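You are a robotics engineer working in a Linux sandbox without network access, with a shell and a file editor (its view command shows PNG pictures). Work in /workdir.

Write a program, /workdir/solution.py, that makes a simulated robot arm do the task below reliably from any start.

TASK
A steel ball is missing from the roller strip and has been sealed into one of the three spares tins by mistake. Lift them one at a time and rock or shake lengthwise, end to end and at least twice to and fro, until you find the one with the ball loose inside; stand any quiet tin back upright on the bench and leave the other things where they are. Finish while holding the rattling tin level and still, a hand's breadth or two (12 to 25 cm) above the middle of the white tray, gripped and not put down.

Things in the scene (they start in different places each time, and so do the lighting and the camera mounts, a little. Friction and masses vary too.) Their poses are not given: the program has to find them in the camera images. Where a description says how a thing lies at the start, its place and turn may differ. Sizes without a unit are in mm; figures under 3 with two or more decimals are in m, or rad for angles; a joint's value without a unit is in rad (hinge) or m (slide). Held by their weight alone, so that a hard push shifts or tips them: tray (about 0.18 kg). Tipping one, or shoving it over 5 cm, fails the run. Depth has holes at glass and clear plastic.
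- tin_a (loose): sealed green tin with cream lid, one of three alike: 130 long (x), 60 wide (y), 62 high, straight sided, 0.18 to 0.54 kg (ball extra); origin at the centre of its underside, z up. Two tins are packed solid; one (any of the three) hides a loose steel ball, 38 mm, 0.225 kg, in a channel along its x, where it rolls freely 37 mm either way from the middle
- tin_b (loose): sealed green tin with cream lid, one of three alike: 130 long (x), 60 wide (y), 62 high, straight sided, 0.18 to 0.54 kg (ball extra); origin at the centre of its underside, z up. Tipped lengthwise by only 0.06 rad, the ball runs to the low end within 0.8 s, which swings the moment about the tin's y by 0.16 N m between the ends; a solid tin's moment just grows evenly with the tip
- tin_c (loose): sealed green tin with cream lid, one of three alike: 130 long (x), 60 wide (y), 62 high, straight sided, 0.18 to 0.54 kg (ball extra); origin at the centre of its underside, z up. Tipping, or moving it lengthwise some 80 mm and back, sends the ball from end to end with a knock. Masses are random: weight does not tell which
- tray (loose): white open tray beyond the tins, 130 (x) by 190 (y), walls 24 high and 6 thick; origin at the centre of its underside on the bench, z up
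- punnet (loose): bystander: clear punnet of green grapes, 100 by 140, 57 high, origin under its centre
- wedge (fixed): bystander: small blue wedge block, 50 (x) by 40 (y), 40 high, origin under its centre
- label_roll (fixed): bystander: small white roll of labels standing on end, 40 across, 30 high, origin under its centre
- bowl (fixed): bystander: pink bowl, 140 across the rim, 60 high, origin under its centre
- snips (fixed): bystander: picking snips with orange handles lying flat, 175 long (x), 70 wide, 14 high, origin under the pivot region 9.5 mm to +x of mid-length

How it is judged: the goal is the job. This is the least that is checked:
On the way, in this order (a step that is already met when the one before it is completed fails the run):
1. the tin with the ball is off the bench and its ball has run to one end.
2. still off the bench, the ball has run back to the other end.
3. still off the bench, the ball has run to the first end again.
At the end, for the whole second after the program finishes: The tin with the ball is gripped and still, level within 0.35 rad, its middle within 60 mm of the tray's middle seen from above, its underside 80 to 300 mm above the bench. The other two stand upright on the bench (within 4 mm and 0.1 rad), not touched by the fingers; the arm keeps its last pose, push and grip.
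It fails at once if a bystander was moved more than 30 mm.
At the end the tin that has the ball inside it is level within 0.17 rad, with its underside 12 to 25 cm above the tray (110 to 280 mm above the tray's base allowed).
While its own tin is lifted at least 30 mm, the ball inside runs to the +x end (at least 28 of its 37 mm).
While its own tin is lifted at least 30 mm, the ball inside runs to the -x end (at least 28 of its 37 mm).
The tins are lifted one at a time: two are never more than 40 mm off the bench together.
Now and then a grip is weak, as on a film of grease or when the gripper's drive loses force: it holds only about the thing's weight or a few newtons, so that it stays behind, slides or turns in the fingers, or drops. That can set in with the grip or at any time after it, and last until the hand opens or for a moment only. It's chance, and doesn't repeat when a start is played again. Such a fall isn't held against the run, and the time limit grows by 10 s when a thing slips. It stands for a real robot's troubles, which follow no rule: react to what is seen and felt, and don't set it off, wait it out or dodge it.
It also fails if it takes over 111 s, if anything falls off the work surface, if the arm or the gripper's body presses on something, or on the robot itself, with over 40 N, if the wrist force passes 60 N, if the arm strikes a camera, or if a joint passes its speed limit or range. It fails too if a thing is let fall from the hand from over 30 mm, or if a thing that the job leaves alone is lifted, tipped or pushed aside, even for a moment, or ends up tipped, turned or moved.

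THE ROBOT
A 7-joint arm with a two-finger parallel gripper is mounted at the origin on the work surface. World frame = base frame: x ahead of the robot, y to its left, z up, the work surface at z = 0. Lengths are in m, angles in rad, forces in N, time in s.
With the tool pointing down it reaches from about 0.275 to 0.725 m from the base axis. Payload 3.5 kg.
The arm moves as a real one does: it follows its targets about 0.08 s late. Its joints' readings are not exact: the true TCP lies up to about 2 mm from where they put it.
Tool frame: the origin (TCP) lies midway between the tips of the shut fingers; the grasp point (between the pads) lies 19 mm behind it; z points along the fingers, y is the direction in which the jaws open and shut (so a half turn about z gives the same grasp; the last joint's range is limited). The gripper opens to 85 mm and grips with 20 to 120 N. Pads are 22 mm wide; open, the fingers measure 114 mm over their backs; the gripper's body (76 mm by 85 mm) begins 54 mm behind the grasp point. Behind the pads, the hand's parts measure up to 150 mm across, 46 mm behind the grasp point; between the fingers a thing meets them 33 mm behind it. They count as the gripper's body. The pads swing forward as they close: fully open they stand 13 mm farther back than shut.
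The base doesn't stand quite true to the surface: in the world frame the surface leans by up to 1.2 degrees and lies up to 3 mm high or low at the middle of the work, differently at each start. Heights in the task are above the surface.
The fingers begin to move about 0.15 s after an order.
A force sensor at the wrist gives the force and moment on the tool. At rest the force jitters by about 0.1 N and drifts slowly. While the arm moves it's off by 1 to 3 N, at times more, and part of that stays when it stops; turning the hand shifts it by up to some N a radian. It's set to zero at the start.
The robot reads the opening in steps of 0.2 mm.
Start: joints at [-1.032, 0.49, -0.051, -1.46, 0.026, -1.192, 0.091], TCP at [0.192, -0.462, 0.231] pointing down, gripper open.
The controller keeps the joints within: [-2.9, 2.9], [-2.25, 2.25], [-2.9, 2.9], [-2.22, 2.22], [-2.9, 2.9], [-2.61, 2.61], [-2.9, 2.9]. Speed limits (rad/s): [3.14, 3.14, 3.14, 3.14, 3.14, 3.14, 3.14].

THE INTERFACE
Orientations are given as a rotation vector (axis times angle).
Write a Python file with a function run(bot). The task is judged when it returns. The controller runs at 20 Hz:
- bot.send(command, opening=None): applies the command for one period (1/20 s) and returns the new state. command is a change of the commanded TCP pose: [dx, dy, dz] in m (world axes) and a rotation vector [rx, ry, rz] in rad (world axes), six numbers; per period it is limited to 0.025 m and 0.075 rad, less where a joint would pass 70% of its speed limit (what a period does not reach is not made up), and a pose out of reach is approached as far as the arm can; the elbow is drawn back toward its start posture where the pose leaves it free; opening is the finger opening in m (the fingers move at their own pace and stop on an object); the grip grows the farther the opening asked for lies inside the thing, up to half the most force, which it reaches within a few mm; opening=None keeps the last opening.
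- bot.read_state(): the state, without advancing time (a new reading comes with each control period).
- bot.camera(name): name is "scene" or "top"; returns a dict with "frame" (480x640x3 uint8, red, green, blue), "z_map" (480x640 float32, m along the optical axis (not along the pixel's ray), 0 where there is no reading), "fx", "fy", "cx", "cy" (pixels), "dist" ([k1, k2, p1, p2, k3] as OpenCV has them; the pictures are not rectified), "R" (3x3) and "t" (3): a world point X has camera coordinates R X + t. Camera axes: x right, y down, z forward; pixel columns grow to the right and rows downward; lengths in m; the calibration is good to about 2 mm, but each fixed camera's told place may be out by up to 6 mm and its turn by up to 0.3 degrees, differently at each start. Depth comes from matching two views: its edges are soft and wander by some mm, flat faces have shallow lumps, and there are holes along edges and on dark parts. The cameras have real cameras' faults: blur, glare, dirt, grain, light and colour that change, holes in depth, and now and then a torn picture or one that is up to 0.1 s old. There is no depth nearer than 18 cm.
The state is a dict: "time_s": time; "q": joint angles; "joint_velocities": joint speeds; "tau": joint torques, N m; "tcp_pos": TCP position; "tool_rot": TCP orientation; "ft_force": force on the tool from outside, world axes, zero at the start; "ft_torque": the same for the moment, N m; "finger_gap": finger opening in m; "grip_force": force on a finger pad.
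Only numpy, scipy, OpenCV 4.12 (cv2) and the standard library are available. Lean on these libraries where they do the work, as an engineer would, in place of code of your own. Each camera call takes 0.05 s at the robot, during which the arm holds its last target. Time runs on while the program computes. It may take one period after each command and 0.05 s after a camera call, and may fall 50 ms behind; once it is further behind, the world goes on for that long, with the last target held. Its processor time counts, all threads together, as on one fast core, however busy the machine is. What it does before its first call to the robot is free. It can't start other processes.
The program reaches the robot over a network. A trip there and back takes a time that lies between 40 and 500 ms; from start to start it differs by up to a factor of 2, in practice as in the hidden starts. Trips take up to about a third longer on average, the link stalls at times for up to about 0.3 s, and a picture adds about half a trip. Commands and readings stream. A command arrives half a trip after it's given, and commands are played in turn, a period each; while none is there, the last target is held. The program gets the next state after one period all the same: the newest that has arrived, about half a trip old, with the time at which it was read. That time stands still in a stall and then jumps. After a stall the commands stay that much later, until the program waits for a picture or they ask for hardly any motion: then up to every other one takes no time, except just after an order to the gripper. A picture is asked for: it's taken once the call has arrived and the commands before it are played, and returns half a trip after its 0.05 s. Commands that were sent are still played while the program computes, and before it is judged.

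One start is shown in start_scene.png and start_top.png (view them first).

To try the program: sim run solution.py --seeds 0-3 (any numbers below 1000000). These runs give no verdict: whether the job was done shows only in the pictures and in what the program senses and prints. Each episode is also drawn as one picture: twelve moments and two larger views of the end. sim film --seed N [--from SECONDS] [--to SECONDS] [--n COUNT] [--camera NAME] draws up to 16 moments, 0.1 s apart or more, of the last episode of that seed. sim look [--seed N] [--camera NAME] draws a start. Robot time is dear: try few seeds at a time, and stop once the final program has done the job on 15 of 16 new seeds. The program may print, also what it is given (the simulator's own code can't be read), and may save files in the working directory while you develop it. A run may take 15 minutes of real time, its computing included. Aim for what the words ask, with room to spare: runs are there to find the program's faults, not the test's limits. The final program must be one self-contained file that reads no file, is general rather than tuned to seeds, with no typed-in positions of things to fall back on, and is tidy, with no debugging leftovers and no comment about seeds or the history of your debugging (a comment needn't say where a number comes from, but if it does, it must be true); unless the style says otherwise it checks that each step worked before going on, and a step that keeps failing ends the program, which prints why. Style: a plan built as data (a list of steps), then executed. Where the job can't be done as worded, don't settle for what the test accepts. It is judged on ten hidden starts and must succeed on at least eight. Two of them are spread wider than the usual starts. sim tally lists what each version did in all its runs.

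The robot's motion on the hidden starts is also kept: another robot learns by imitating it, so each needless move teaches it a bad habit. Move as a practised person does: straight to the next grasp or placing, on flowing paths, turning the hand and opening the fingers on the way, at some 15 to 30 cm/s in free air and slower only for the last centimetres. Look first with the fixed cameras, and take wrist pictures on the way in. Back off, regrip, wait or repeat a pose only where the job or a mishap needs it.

View /workdir/start_scene.png

View /workdir/start_top.png

```bash
cd /workdir; ls -la; sim --help; sim run --help; sim tally; nproc; python3 -c "import matplotlib; print('mpl')"
```

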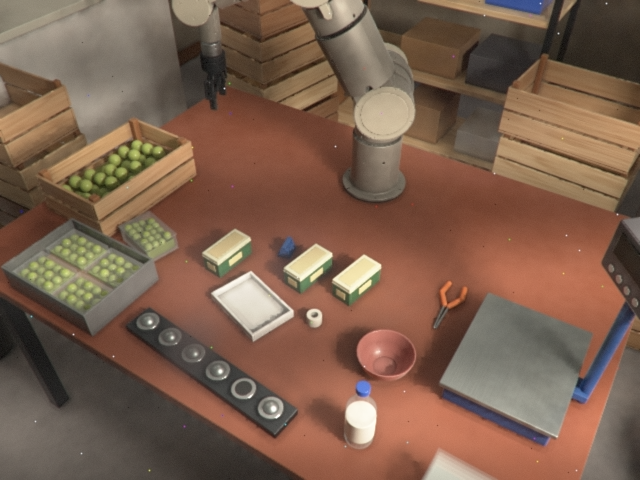

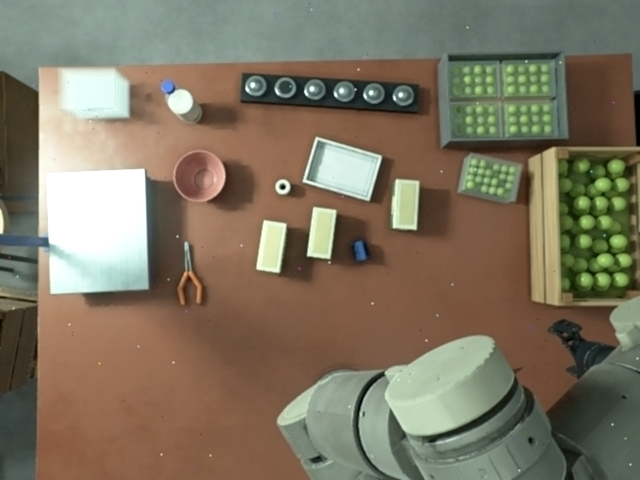

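```text
total 776
drwxr-xr-x  3 agent agent   4096 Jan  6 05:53 .
drwxr-xr-x 23 root  root    4096 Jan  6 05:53 ..
drwxr-xr-x  2 agent agent   4096 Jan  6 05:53 pics
-rw-r--r--  1 agent agent 428165 Jan  1  1970 start_scene.png
-rw-r--r--  1 agent agent 352235 Jan  1  1970 start_top.png
usage: sim [-h] {run,look,film,tally} ...

positional arguments:
  {run,look,film,tally}

options:
  -h, --help            show this help message and exit
usage: sim run [-h] [--seeds SEEDS] [--film] program

positional arguments:
  program

options:
  -h, --help     show this help message and exit
  --seeds SEEDS
  --film
no runs yet
4
Traceback (most recent call last):
  File "<string>", line 1, in <module>
    import matplotlib; print('mpl')
    ^^^^^^^^^^^^^^^^^
ModuleNotFoundError: No module named 'matplotlib'
```

```bash
cd /workdir; sim look --help; sim film --help; mkdir -p data; cat > grab.py <<'E'
import numpy as np, pickle, time, os
def run(bot):
    s=bot.read_state(); print(s)
    out={'s':s}
    for i in range(3):
        for n in ('top','scene'):
            out[n+str(i)]=bot.camera(n); print(n,bot.read_state()['time_s'])
    c=out['top0']; print({k:v for k,v in c.items() if k not in('frame','z_map')})
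    c=out['scene0']; print({k:v for k,v in c.items() if k not in('frame','z_map')})
    k=len(os.listdir('/workdir/data'))
    pickle.dump(out,open('/workdir/data/g%d_%d.pkl'%(k,os.getpid()),'wb'))
E
sim run grab.py --seeds 0; ls data pics
```

```text
usage: sim look [-h] [--seed SEED] [--camera CAMERA]

options:
  -h, --help       show this help message and exit
  --seed SEED
  --camera CAMERA
usage: sim film [-h] [--seed SEED] [--from START] [--to STOP] [--n N]
                [--camera CAMERA]

options:
  -h, --help       show this help message and exit
  --seed SEED
  --from START
  --to STOP
  --n N
  --camera CAMERA
seed 0: ran (2.84 s)
  peaks (forces smoothed over 0.04 s; joint_speed as a share of its limit): {'wrist_N': 0.16, 'joint_speed': 0.0}
  printed:
    {'time_s': 0.0, 'q': array([-1.03148731,  0.49765348, -0.04891724, -1.46028053,  0.02673142,
           -1.19231865,  0.09110781]), 'joint_velocities': array([ 7.85625558e-04,  1.29107605e-03,  9.49810988e-04, -9.22141307e-04,
            7.63123103e-04,  9.48891151e-04,  6.55904304e-05]), 'tau': array([-7.72070332e-01, -6.38147515e+01, -7.45803713e+00,  2.74631454e+01,
           -2.00293501e+00,  9.39306678e-03,  4.60480229e-03]), 'tcp_pos': array([ 0.19261   , -0.46045617,  0.22716394]), 'tool_rot': array([-2.61003035,  1.73935607,  0.0100381 ]), 'ft_force': array([0., 0., 0.]), 'ft_torque': array([-0.00181094, -0.00117138, -0.00272394]), 'grip_force': 0.0, 'finger_gap': 0.08532300000000001}
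    top 0.1917
    scene 0.45
    top 0.7
    scene 0.9667
    top 1.225
    scene 1.4667
    {'fx': 426.4266666666666, 'fy': 426.4266666666666, 'cx': 319.5, 'cy': 239.5, 'dist': array([-0.05,  0.06,  0.  ,  0.  ,  0.  ]), 'R': array([[-0.00735566, -0.9999329 , -0.0089497 ],
           [-0.99734597,  0.00798436, -0.07236889],
           [ 0.07243549,  0.00839362, -0.99733778]]), 't': array([0.06416831, 0.47886453, 1.14369527])}
    {'fx': 591.8666666666666, 'fy': 591.8666666666666, 'cx': 314.0333333333333, 'cy': 263.09999999999997, 'dist': array([0.0107, 0.    , 0.    , 0.    , 0.    ]), 'R': array([[-0.5651664 ,  0.82479265,  0.01743621],
           [ 0.58614319,  0.41633202, -0.69505669],
           [-0.5805369 , -0.38260258, -0.71874347]]), 't': array([ 0.19473111, -0.280771  ,  1.96184175])}
1 run
data:
g0_877.pkl

pics:
```

```bash
cd /workdir; sim run grab.py --seeds 1-11 | grep -E "^seed|scene 1|scene 2"; ls -t data pics; cat > mont.py <<'E'
import pickle,glob,cv2,numpy as np
fs=sorted(glob.glob('data/g*.pkl'),key=lambda f:int(f.split('/g')[1].split('_')[0]))
ims=[pickle.load(open(f,'rb'))['top0']['frame'][30:350,130:530,::-1] for f in fs]
cv2.imwrite('m.png',np.vstack([np.hstack(ims[i:i+4]) for i in range(0,12,4)]))
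E
python3 mont.py
```

View /workdir/m.png

```text
seed 1: ran (2.77 s)
    scene 1.4
seed 2: ran (2.81 s)
    scene 1.4333
seed 3: ran (2.63 s)
    scene 1.275
seed 4: ran (2.64 s)
    scene 1.2833
seed 5: ran (3.48 s)
    scene 1.3333
    scene 2.075
seed 6: ran (3.6 s)
    scene 1.4417
    scene 2.1917
seed 7: ran (3.56 s)
    scene 1.4
    scene 2.15
seed 8: ran (3.05 s)
    scene 1.1083
    scene 1.6667
seed 9: ran (2.98 s)
    scene 1.0417
    scene 1.5917
seed 10: ran (3.3 s)
    scene 1.2833
    scene 1.9167
seed 11: ran (3.05 s)
    scene 1.1
    scene 1.6667
data:
g11_3611.pkl
g10_3609.pkl
g9_3614.pkl
g8_2414.pkl
g7_2405.pkl
g6_2408.pkl
g5_2410.pkl
g4_1202.pkl
g3_1205.pkl
g2_1201.pkl
g1_1203.pkl
g0_877.pkl

pics:
```

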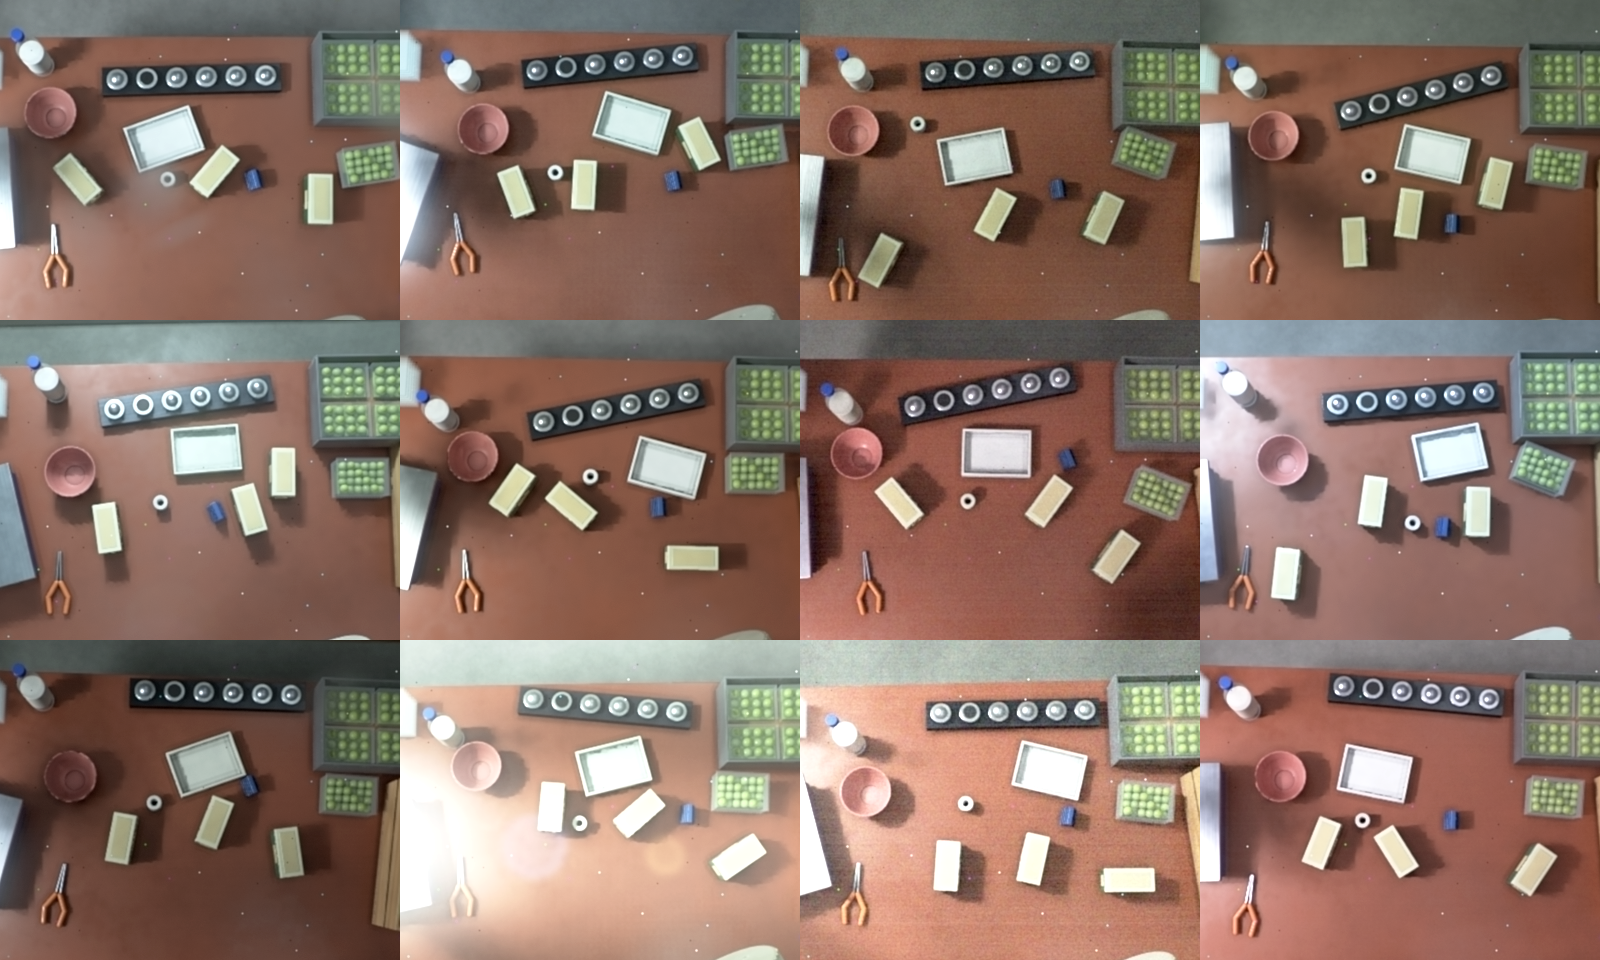

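```bash
cd /workdir; cat > hm.py <<'E'
import pickle,glob,cv2,numpy as np,sys
fs=sorted(glob.glob('data/g*.pkl'),key=lambda f:int(f.split('/g')[1].split('_')[0]))
def cloud(c):
    v,u=np.mgrid[:480,:640]
    K=np.array([[c['fx'],0,c['cx']],[0,c['fy'],c['cy']],[0,0,1]])
    n=cv2.undistortPoints(np.stack([u,v],-1).reshape(-1,1,2).astype(np.float32),K,c['dist']).reshape(480,640,2)
    P=np.dstack([n,np.ones((480,640))])*c['z_map'][...,None]
    return (P-c['t'])@c['R'], c['z_map']>0
def plane(P,ok):
    m=ok&(P[...,0]>.2)&(P[...,0]<.8)&(abs(P[...,1])<.45)&(abs(P[...,2])<.03)
    p=P[m];A=np.c_[p[:,:2],np.ones(len(p))];k=np.ones(len(p),bool)
    for t in(.015,.008,.005,.004):
        w=np.linalg.lstsq(A[k],p[k,2],rcond=None)[0];k=abs(A@w-p[:,2])<t
    return w,np.std((A@w-p[:,2])[k])
if __name__=='__main__':
  for cam in('top','scene'):
    ims=[]
    for f in fs:
        c=pickle.load(open(f,'rb'))[cam+'0'];P,ok=cloud(c);w,s=plane(P,ok);print(cam,w.round(4),round(s,4),round(w@[.5,0,1],4))
        h=P[...,2]-P[...,:2]@w[:2]-w[2]
        im=cv2.applyColorMap(np.clip((h+.01)/.09*255,0,255).astype(np.uint8),cv2.COLORMAP_TURBO);im[~ok]=0
        ims.append(im[30:350,130:530] if cam=='top' else im[130:450,100:500])
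    cv2.imwrite(cam+'_h.png',np.vstack([np.hstack(ims[i:i+4]) for i in range(0,12,4)]))
  ims=[pickle.load(open(f,'rb'))['scene0']['frame'][130:450,100:500,::-1] for f in fs]
  cv2.imwrite('m.png',np.vstack([np.hstack(ims[i:i+4]) for i in range(0,12,4)]))
E
python3 hm.py
```

View /workdir/top_h.png

View /workdir/scene_h.png

View /workdir/m.png

```text
top [0.0002 0.0135 0.0024] 0.002 0.0025
top [ 0.0209  0.0021 -0.0076] 0.002 0.0029
top [ 0.0069  0.0148 -0.0062] 0.002 -0.0027
top [-0.0126 -0.004   0.0027] 0.002 -0.0036
top [-0.0161  0.0044  0.0037] 0.002 -0.0043
top [ 0.0148  0.0158 -0.0059] 0.002 0.0015
top [-0.0124 -0.0007  0.0072] 0.002 0.001
top [0.0003 0.0179 0.0026] 0.002 0.0028
top [-0.0048 -0.0015  0.0056] 0.002 0.0032
top [ 0.005  -0.0073 -0.0018] 0.002 0.0007
top [-0.0114 -0.0076  0.0058] 0.002 0.0001
top [-0.015   0.0119  0.0153] 0.002 0.0078
scene [-0.0019  0.0148  0.0122] 0.0022 0.0113
scene [ 0.0217  0.0035 -0.0154] 0.0022 -0.0046
scene [ 0.0078  0.0203 -0.0121] 0.0022 -0.0083
scene [-0.0101 -0.0033  0.0156] 0.0022 0.0106
scene [-0.0136  0.0027 -0.0043] 0.0022 -0.0111
scene [ 0.0092  0.0176 -0.0041] 0.0022 0.0005
scene [-0.0106  0.0042  0.0112] 0.0022 0.0059
scene [-0.0012  0.0113  0.0006] 0.0022 0.0001
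scene [-0.0003 -0.0051 -0.0072] 0.0022 -0.0074
scene [ 0.009  -0.0078 -0.0054] 0.0022 -0.0009
scene [-0.0114 -0.003   0.0021] 0.0022 -0.0036
scene [-0.0058  0.0095  0.0037] 0.0022 0.0008
```

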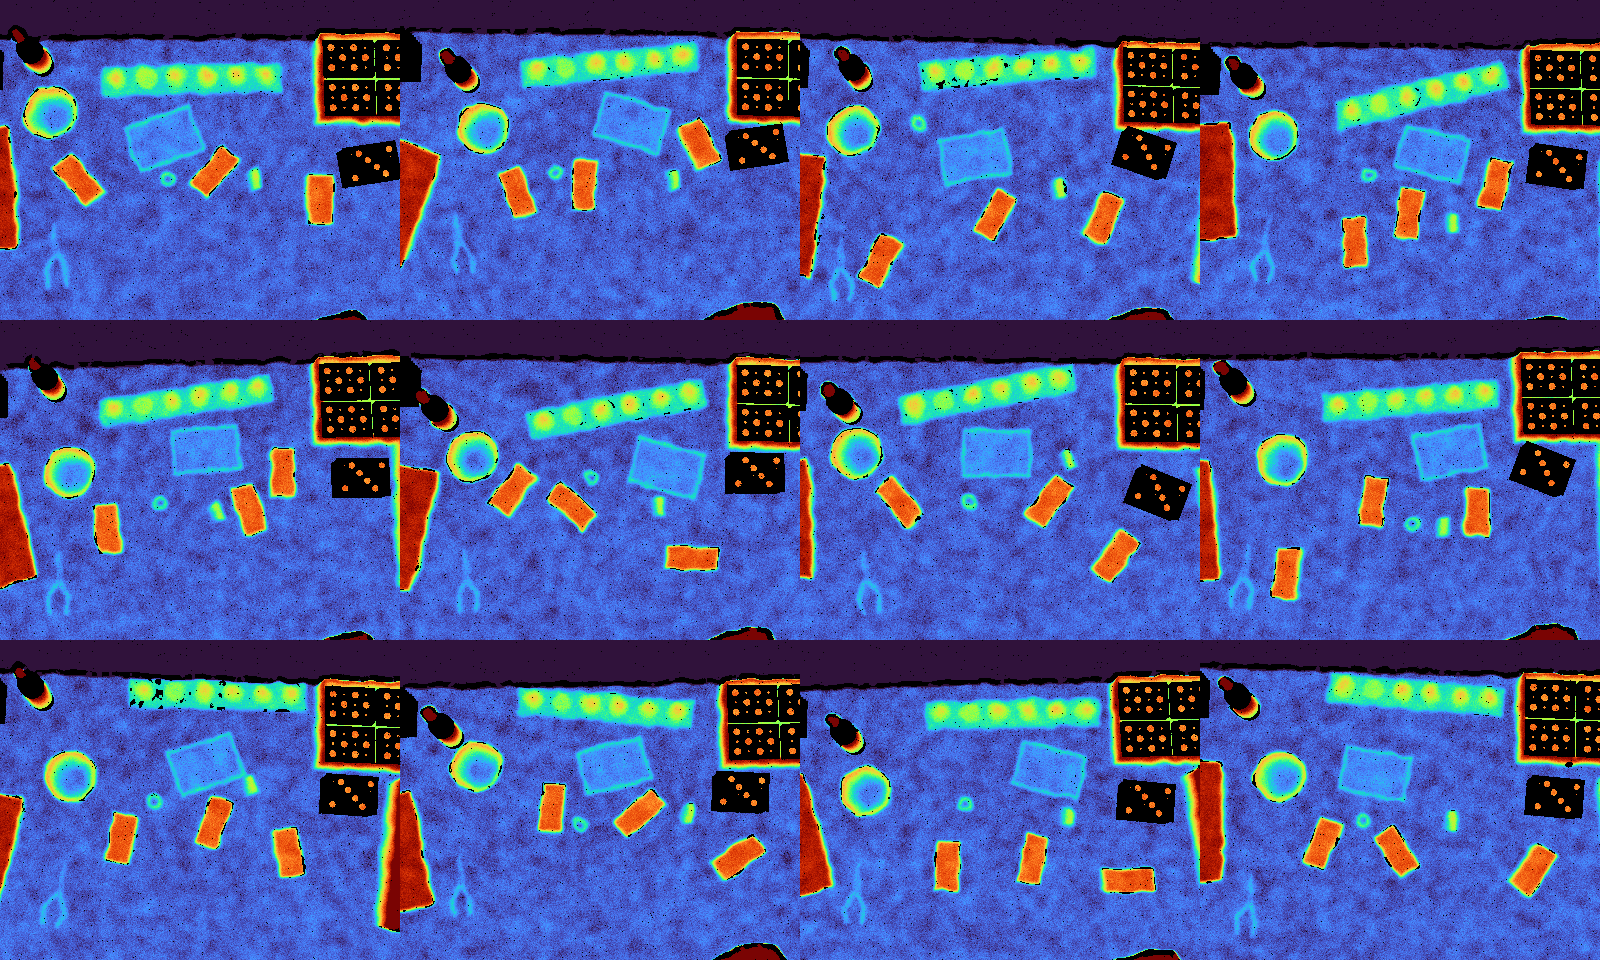

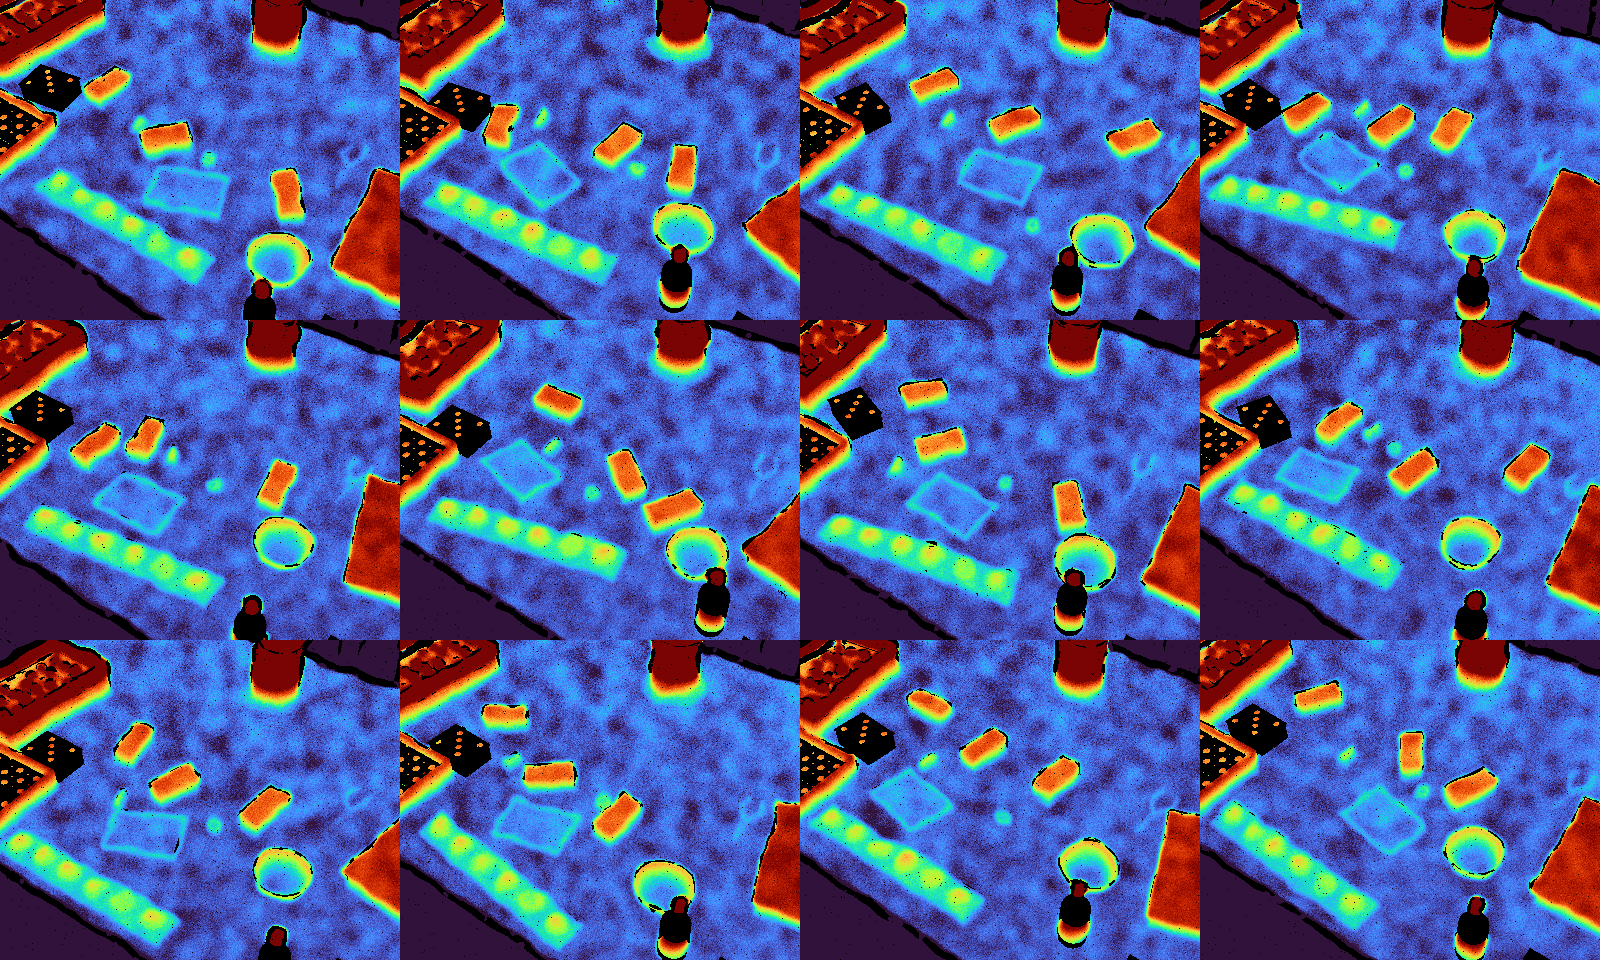

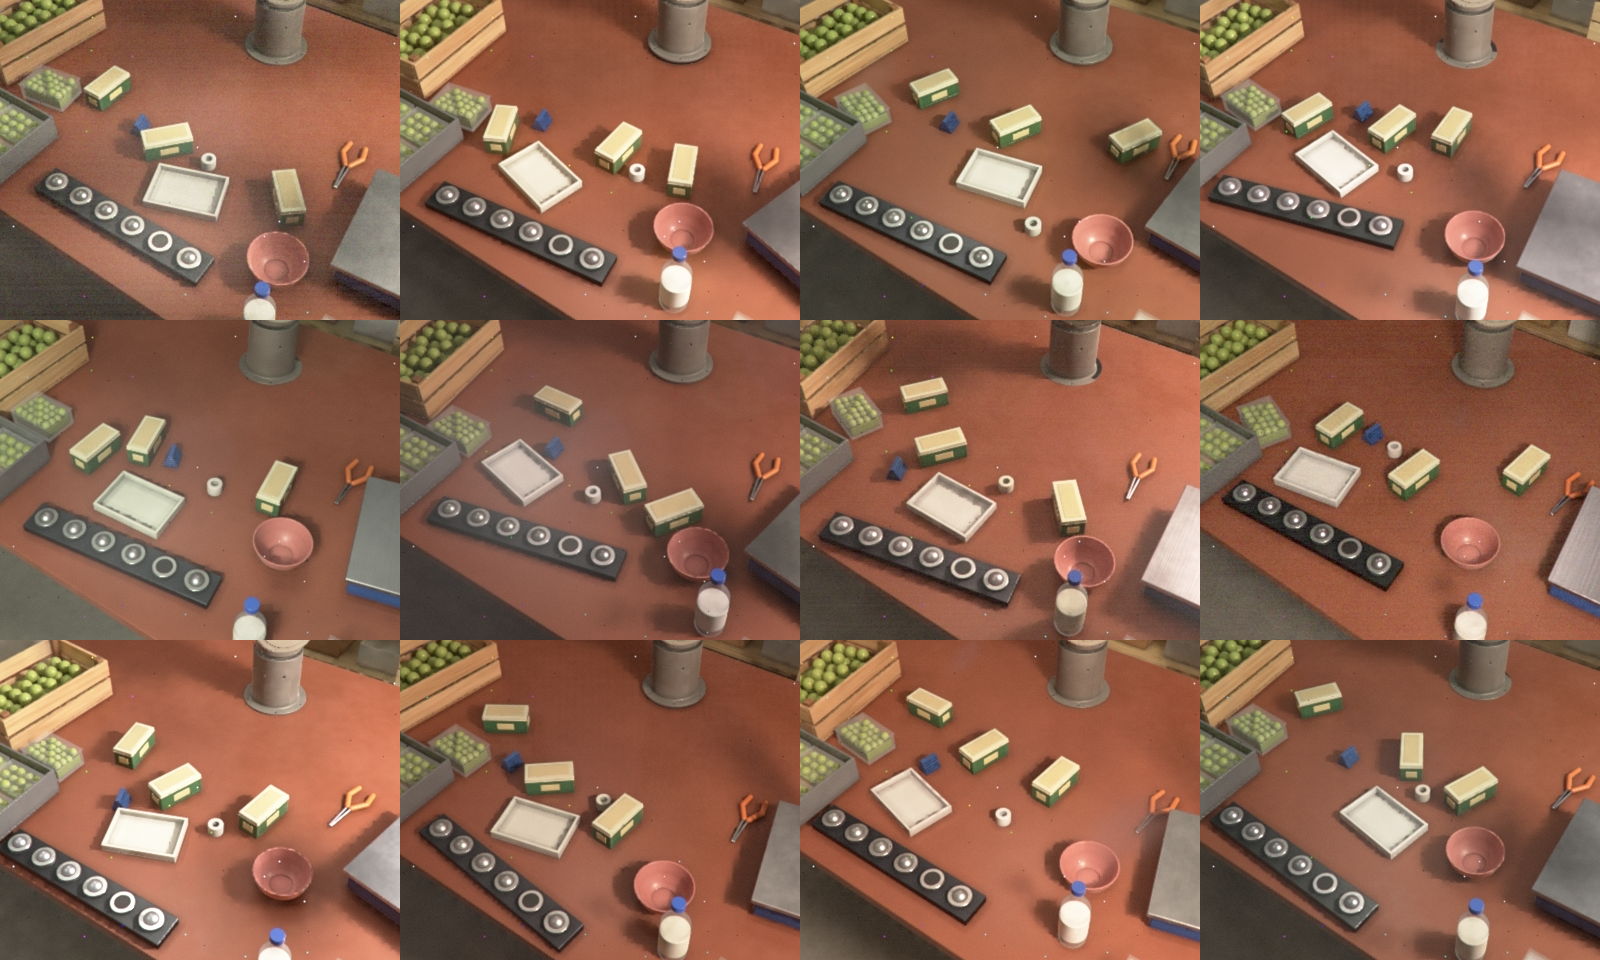

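```bash
cd /workdir; cat > p1.py <<'E'
import pickle,glob,cv2,numpy as np,time
from scipy.optimize import minimize
from scipy.ndimage import map_coordinates
from hm import *
CELL=.004;X0,Y0=.1,-.6;NX,NY=190,300
def hmap(P,h,ok):
    i=np.rint((P[...,0]-X0)/CELL).astype(int);j=np.rint((P[...,1]-Y0)/CELL).astype(int)
    m=ok&(i>=0)&(i<NX)&(j>=0)&(j<NY)&(h<.15)
    H=np.full((NX,NY),-1,np.float32);np.maximum.at(H,(i[m],j[m]),h[m]);return H
def rect(l,w,a,n):
    g=(np.mgrid[-n:n+1,-n:n+1]*CELL);u=g[0]*np.cos(a)+g[1]*np.sin(a);v=-g[0]*np.sin(a)+g[1]*np.cos(a)
    return np.clip(.5-np.maximum(abs(u)-l/2,abs(v)-w/2)/CELL,0,1).astype(np.float32)
def find(M,l,w,k,ring=.016):
    A=np.arange(36)*np.pi/36;n=int((np.hypot(l,w)/2+ring*1.5)/CELL)+1;S=[]
    for a in A:
        i=rect(l,w,a,n);o=rect(l+2*ring,w+2*ring,a,n)-i
        S.append(cv2.filter2D(M,-1,i/i.sum()-o/o.sum()))
    S=np.array(S);out=[]
    for _ in range(k):
        a,i,j=np.unravel_index(S.argmax(),S.shape);out.append((X0+i*CELL,Y0+j*CELL,A[a],S[a,i,j]));S[:,max(i-12,0):i+13,max(j-12,0):j+13]=-9
    return np.array(out)
def proj(c,X):
    K=np.array([[c['fx'],0,c['cx']],[0,c['fy'],c['cy']],[0,0,1]])
    return cv2.projectPoints(X@c['R'].T+c['t'],np.zeros(3),np.zeros(3),K,c['dist'])[0][:,0]
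if __name__=='__main__':
  rows=[]
  for f in fs:
    d=pickle.load(open(f,'rb'));res={};row=[]
    for cam in('top','scene'):
        c=d[cam+'0'];P,ok=cloud(c);w,s=plane(P,ok);h=P[...,2]-P[...,:2]@w[:2]-w[2]
        H=hmap(P,h,ok);H=np.where(H<-.5,cv2.dilate(H,np.ones((3,3))),H)
        T=find(((H>.048)&(H<.074)).astype(np.float32),.13,.06,4);print(cam,T[:,3].round(2))
        T=T[:3];T=T[np.argsort(T[:,1])];res[cam]=T
        for x,y,a,_ in T:
            g=np.mgrid[-90:90,-55:55].reshape(2,-1).T*.001
            xy=g@np.array([[np.cos(a),np.sin(a)],[-np.sin(a),np.cos(a)]])+[x,y]
            uv=proj(c,np.c_[xy,xy@w[:2]+w[2]+.062]).reshape(180,110,2).astype(np.float32)
            im=cv2.remap(c['frame'],uv,None,cv2.INTER_CUBIC)[...,::-1].copy()
            for q in((25,25),(85,25),(25,155),(85,155)):cv2.circle(im,q,1,(255,0,0),-1)
            row.append(im)
    print(((res['top']-res['scene'])[:,:3]*1000).round().tolist());rows.append(np.hstack(row))
  cv2.imwrite('m.png',np.vstack([np.hstack(rows[i:i+2]) for i in range(0,12,2)]))
E
python3 p1.py
```

View /workdir/m.png

```text
top [0.88 0.86 0.82 0.37]
scene [0.8  0.69 0.68 0.49]
[[12.0, -8.0, -3054.0], [12.0, 4.0, 175.0], [8.0, -4.0, 0.0]]
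top [0.89 0.88 0.79 0.49]
scene [0.82 0.77 0.73 0.44]
[[8.0, 12.0, -87.0], [0.0, 0.0, 0.0], [0.0, -4.0, -87.0]]
top [0.89 0.84 0.81 0.45]
scene [0.67 0.66 0.66 0.62]
[[24.0, 0.0, 0.0], [16.0, 0.0, -87.0], [8.0, 4.0, 0.0]]
top [0.88 0.86 0.86 0.46]
scene [0.7  0.69 0.66 0.46]
[[-4.0, 0.0, -175.0], [-8.0, 4.0, 0.0], [0.0, -4.0, 0.0]]
top [0.86 0.85 0.83 0.48]
scene [0.82 0.78 0.69 0.51]
[[4.0, 12.0, -3054.0], [-4.0, 8.0, 0.0], [0.0, 12.0, -87.0]]
top [0.86 0.85 0.83 0.43]
scene [0.77 0.74 0.63 0.45]
[[16.0, 0.0, 87.0], [8.0, -4.0, 0.0], [8.0, -4.0, -87.0]]
top [0.86 0.85 0.85 0.44]
scene [0.86 0.73 0.68 0.52]
[[0.0, 4.0, 262.0], [-8.0, -4.0, -87.0], [-8.0, -4.0, 87.0]]
top [0.86 0.86 0.86 0.54]
scene [0.72 0.71 0.64 0.45]
[[0.0, 12.0, 0.0], [0.0, 4.0, 2967.0], [16.0, 8.0, 2967.0]]
top [0.86 0.86 0.85 0.42]
scene [0.71 0.68 0.63 0.54]
[[12.0, 8.0, 0.0], [0.0, 4.0, 175.0], [4.0, 0.0, -87.0]]
top [0.88 0.83 0.81 0.46]
scene [0.77 0.71 0.67 0.49]
[[-4.0, 12.0, 87.0], [0.0, 4.0, -175.0], [-4.0, 4.0, 3054.0]]
top [0.88 0.88 0.85 0.55]
scene [0.71 0.7  0.68 0.55]
[[12.0, 8.0, 87.0], [20.0, 0.0, -87.0], [20.0, 0.0, 0.0]]
top [0.87 0.84 0.82 0.38]
scene [0.75 0.75 0.64 0.49]
[[4.0, 0.0, -87.0], [8.0, 0.0, -87.0], [-4.0, -8.0, 87.0]]
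```

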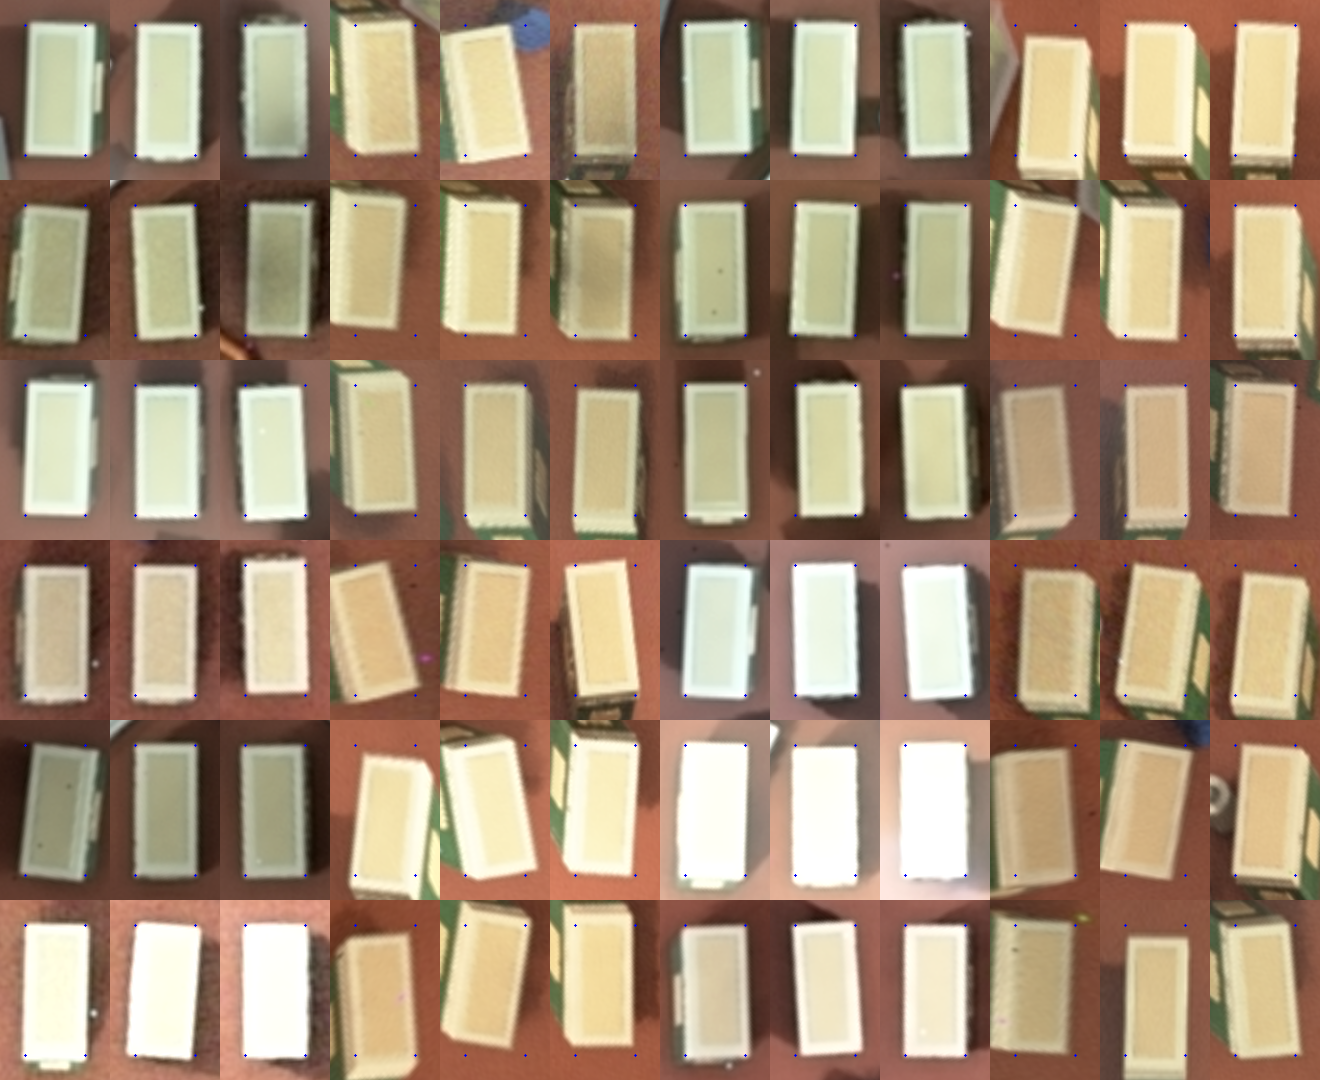

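```bash
cd /workdir; cat > p2.py <<'E'
from p1 import *
from scipy.spatial.transform import Rotation as Rot
from scipy.optimize import least_squares
def lidfit(c,w,x,y,a,skirt=.012,size=(.13,.06)):
    G=cv2.GaussianBlur(c['frame'][...,1].astype(np.float32),(0,0),.6)
    B=np.array([[i*size[0]/2,j*size[1]/2,k] for i in(-1,1) for j in(-1,1) for k in(.062-skirt,.062)])
    def W(p,L):
        X=Rot.from_rotvec([0,0,p[2]]).apply(L)+[p[0],p[1],0];X[:,2]+=X[:,:2]@w[:2]+w[2];return X
    p=np.array([x,y,a])
    for r in(5,3,2):
        uv=proj(c,W(p,B));hull=cv2.convexHull(uv.astype(np.float32),returnPoints=False)[:,0];L=[];N=[]
        for i,j in zip(hull,np.roll(hull,-1)):
            e=uv[j]-uv[i];n=np.array([e[1],-e[0]])/np.hypot(*e);n*=np.sign(n@(uv[i]-uv.mean(0)))
            for s in np.arange(2,np.hypot(*e)-2,1.5)/np.hypot(*e):L.append(B[i]+s*(B[j]-B[i]));N.append(n)
        L=np.array(L);N=np.array(N);U=proj(c,W(p,L));S=np.arange(-r,r+.01,.2)
        def at(o):q=U[:,None]+N[:,None]*(S+o)[None,:,None];return map_coordinates(G,[q[...,1],q[...,0]],order=1)
        g=at(-.8)-at(.8);E=U+N*S[g.argmax(1)][:,None]
        o=least_squares(lambda p:((proj(c,W(p,L))-E)*N).sum(1),p,loss='soft_l1',f_scale=.5,x_scale=[.003,.003,.05]);p=o.x
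    return p,np.median(abs(o.fun)),np.median(o.fun)
if __name__=='__main__':
 for skirt in(.010,.013):
  D=[];Q=[]
  for f in fs:
    d=pickle.load(open(f,'rb'));res={};ws={}
    for cam in('top','scene'):
        c=d[cam+'0'];P,ok=cloud(c);w,s=plane(P,ok);h=P[...,2]-P[...,:2]@w[:2]-w[2];ws[cam]=w
        H=hmap(P,h,ok);H=np.where(H<-.5,cv2.dilate(H,np.ones((3,3))),H)
        T=find(((H>.048)&(H<.074)).astype(np.float32),.13,.06,3);T=T[np.argsort(T[:,1])]
        r=[lidfit(c,w,*t[:3],skirt) for t in T];res[cam]=np.array([x[0] for x in r]);Q.append(np.mean([x[1:] for x in r],0))
    dd=res['top']-res['scene'];dd[:,2]=(dd[:,2]+1.5)%np.pi-1.5;D.append(dd)
    print((dd*1000).round().tolist(),((ws['top']-ws['scene'])@[.5,0,1]*1000).round(1), res['top'][:,:2].round(2).tolist())
  print(skirt,np.mean(Q[::2],0),np.mean(Q[1::2],0),np.mean(D,(0,1)),np.std(D,(0,1)))
E
python3 p2.py
```

```text
[[11.0, -6.0, 4.0], [8.0, -5.0, -3.0], [14.0, 1.0, -6.0]] -8.8 [[0.5, -0.29], [0.58, -0.01], [0.56, 0.36]]
[[-3.0, -2.0, 13.0], [3.0, -3.0, 6.0], [-0.0, -2.0, 0.0]] 7.5 [[0.64, -0.21], [0.52, 0.1], [0.5, 0.29]]
[[9.0, -9.0, 6.0], [9.0, -8.0, 9.0], [11.0, -7.0, 5.0]] 5.5 [[0.46, -0.25], [0.47, 0.05], [0.34, 0.35]]
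[[-4.0, -5.0, -10.0], [-1.0, -3.0, -4.0], [-1.0, -0.0, 2.0]] -14.2 [[0.55, -0.21], [0.47, 0.03], [0.39, 0.17]]
[[-2.0, 10.0, -3.0], [-4.0, 11.0, -11.0], [-4.0, 10.0, 1.0]] 6.8 [[0.63, -0.18], [0.53, -0.09], [0.48, 0.3]]
[[12.0, -4.0, 29.0], [5.0, -6.0, 9.0], [5.0, -6.0, 6.0]] 1.1 [[0.4, -0.19], [0.53, 0.13], [0.57, 0.29]]
[[-12.0, -6.0, -2.0], [-12.0, -5.0, 0.0], [-6.0, 1.0, -7.0]] -4.9 [[0.41, -0.28], [0.56, -0.1], [0.55, 0.3]]
[[-5.0, 6.0, 0.0], [-2.0, 4.0, -7.0], [2.0, 5.0, 0.0]] 2.7 [[0.51, -0.17], [0.54, 0.11], [0.35, 0.34]]
[[5.0, 4.0, 3.0], [1.0, 1.0, 7.0], [4.0, 1.0, 5.0]] 10.6 [[0.47, -0.21], [0.55, -0.01], [0.5, 0.24]]
[[-5.0, 5.0, -9.0], [-6.0, 5.0, -9.0], [-1.0, 3.0, -10.0]] 1.6 [[0.45, -0.32], [0.57, -0.05], [0.59, 0.19]]
[[6.0, -3.0, 7.0], [11.0, -4.0, -0.0], [7.0, -3.0, -4.0]] 3.7 [[0.39, -0.3], [0.46, -0.05], [0.44, 0.18]]
[[-5.0, -6.0, -1.0], [-5.0, -8.0, -4.0], [-1.0, -10.0, 1.0]] 6.9 [[0.41, -0.33], [0.45, 0.04], [0.47, 0.24]]
0.01 [ 0.42475153 -0.41729895] [ 0.46020288 -0.28451673] [ 0.0011707  -0.00124407  0.00068811] [0.00671209 0.00564174 0.00767542]
[[12.0, -5.0, 2.0], [9.0, -4.0, -5.0], [16.0, 2.0, -8.0]] -8.8 [[0.5, -0.29], [0.58, -0.01], [0.56, 0.36]]
[[-2.0, -1.0, 8.0], [4.0, -2.0, 7.0], [0.0, -2.0, 1.0]] 7.5 [[0.64, -0.21], [0.52, 0.1], [0.5, 0.29]]
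[[11.0, -8.0, 4.0], [11.0, -7.0, 5.0], [11.0, -5.0, 4.0]] 5.5 [[0.46, -0.25], [0.47, 0.05], [0.34, 0.35]]
[[-3.0, -4.0, -14.0], [0.0, -2.0, -5.0], [-1.0, 0.0, -0.0]] -14.2 [[0.55, -0.21], [0.47, 0.03], [0.39, 0.18]]
[[-1.0, 11.0, 4.0], [-2.0, 12.0, -11.0], [-2.0, 11.0, -1.0]] 6.8 [[0.63, -0.18], [0.53, -0.09], [0.48, 0.3]]
[[14.0, -3.0, -14.0], [6.0, -5.0, 7.0], [7.0, -5.0, 7.0]] 1.1 [[0.4, -0.19], [0.53, 0.13], [0.57, 0.29]]
[[-11.0, -5.0, -2.0], [-11.0, -4.0, -1.0], [-4.0, 2.0, -7.0]] -4.9 [[0.41, -0.28], [0.56, -0.1], [0.55, 0.3]]
[[-4.0, 7.0, -2.0], [-1.0, 5.0, -9.0], [4.0, 6.0, -3.0]] 2.7 [[0.51, -0.17], [0.54, 0.11], [0.35, 0.34]]
[[5.0, 6.0, -1.0], [2.0, 2.0, 0.0], [5.0, 2.0, -0.0]] 10.6 [[0.47, -0.21], [0.55, -0.01], [0.5, 0.24]]
[[-4.0, 6.0, -13.0], [-5.0, 6.0, -11.0], [-1.0, 4.0, -10.0]] 1.6 [[0.45, -0.32], [0.57, -0.05], [0.59, 0.19]]
[[8.0, -2.0, -2.0], [12.0, -3.0, -4.0], [9.0, -2.0, -6.0]] 3.7 [[0.39, -0.3], [0.46, -0.05], [0.44, 0.18]]
[[-4.0, -5.0, -3.0], [-4.0, -7.0, -2.0], [0.0, -9.0, -1.0]] 6.9 [[0.41, -0.33], [0.45, 0.04], [0.47, 0.24]]
0.013 [ 0.38280567 -0.35759319] [ 0.27079367 -0.01008   ] [ 0.00240596 -0.00022555 -0.00230858] [0.00671042 0.0055861  0.00600871]
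```

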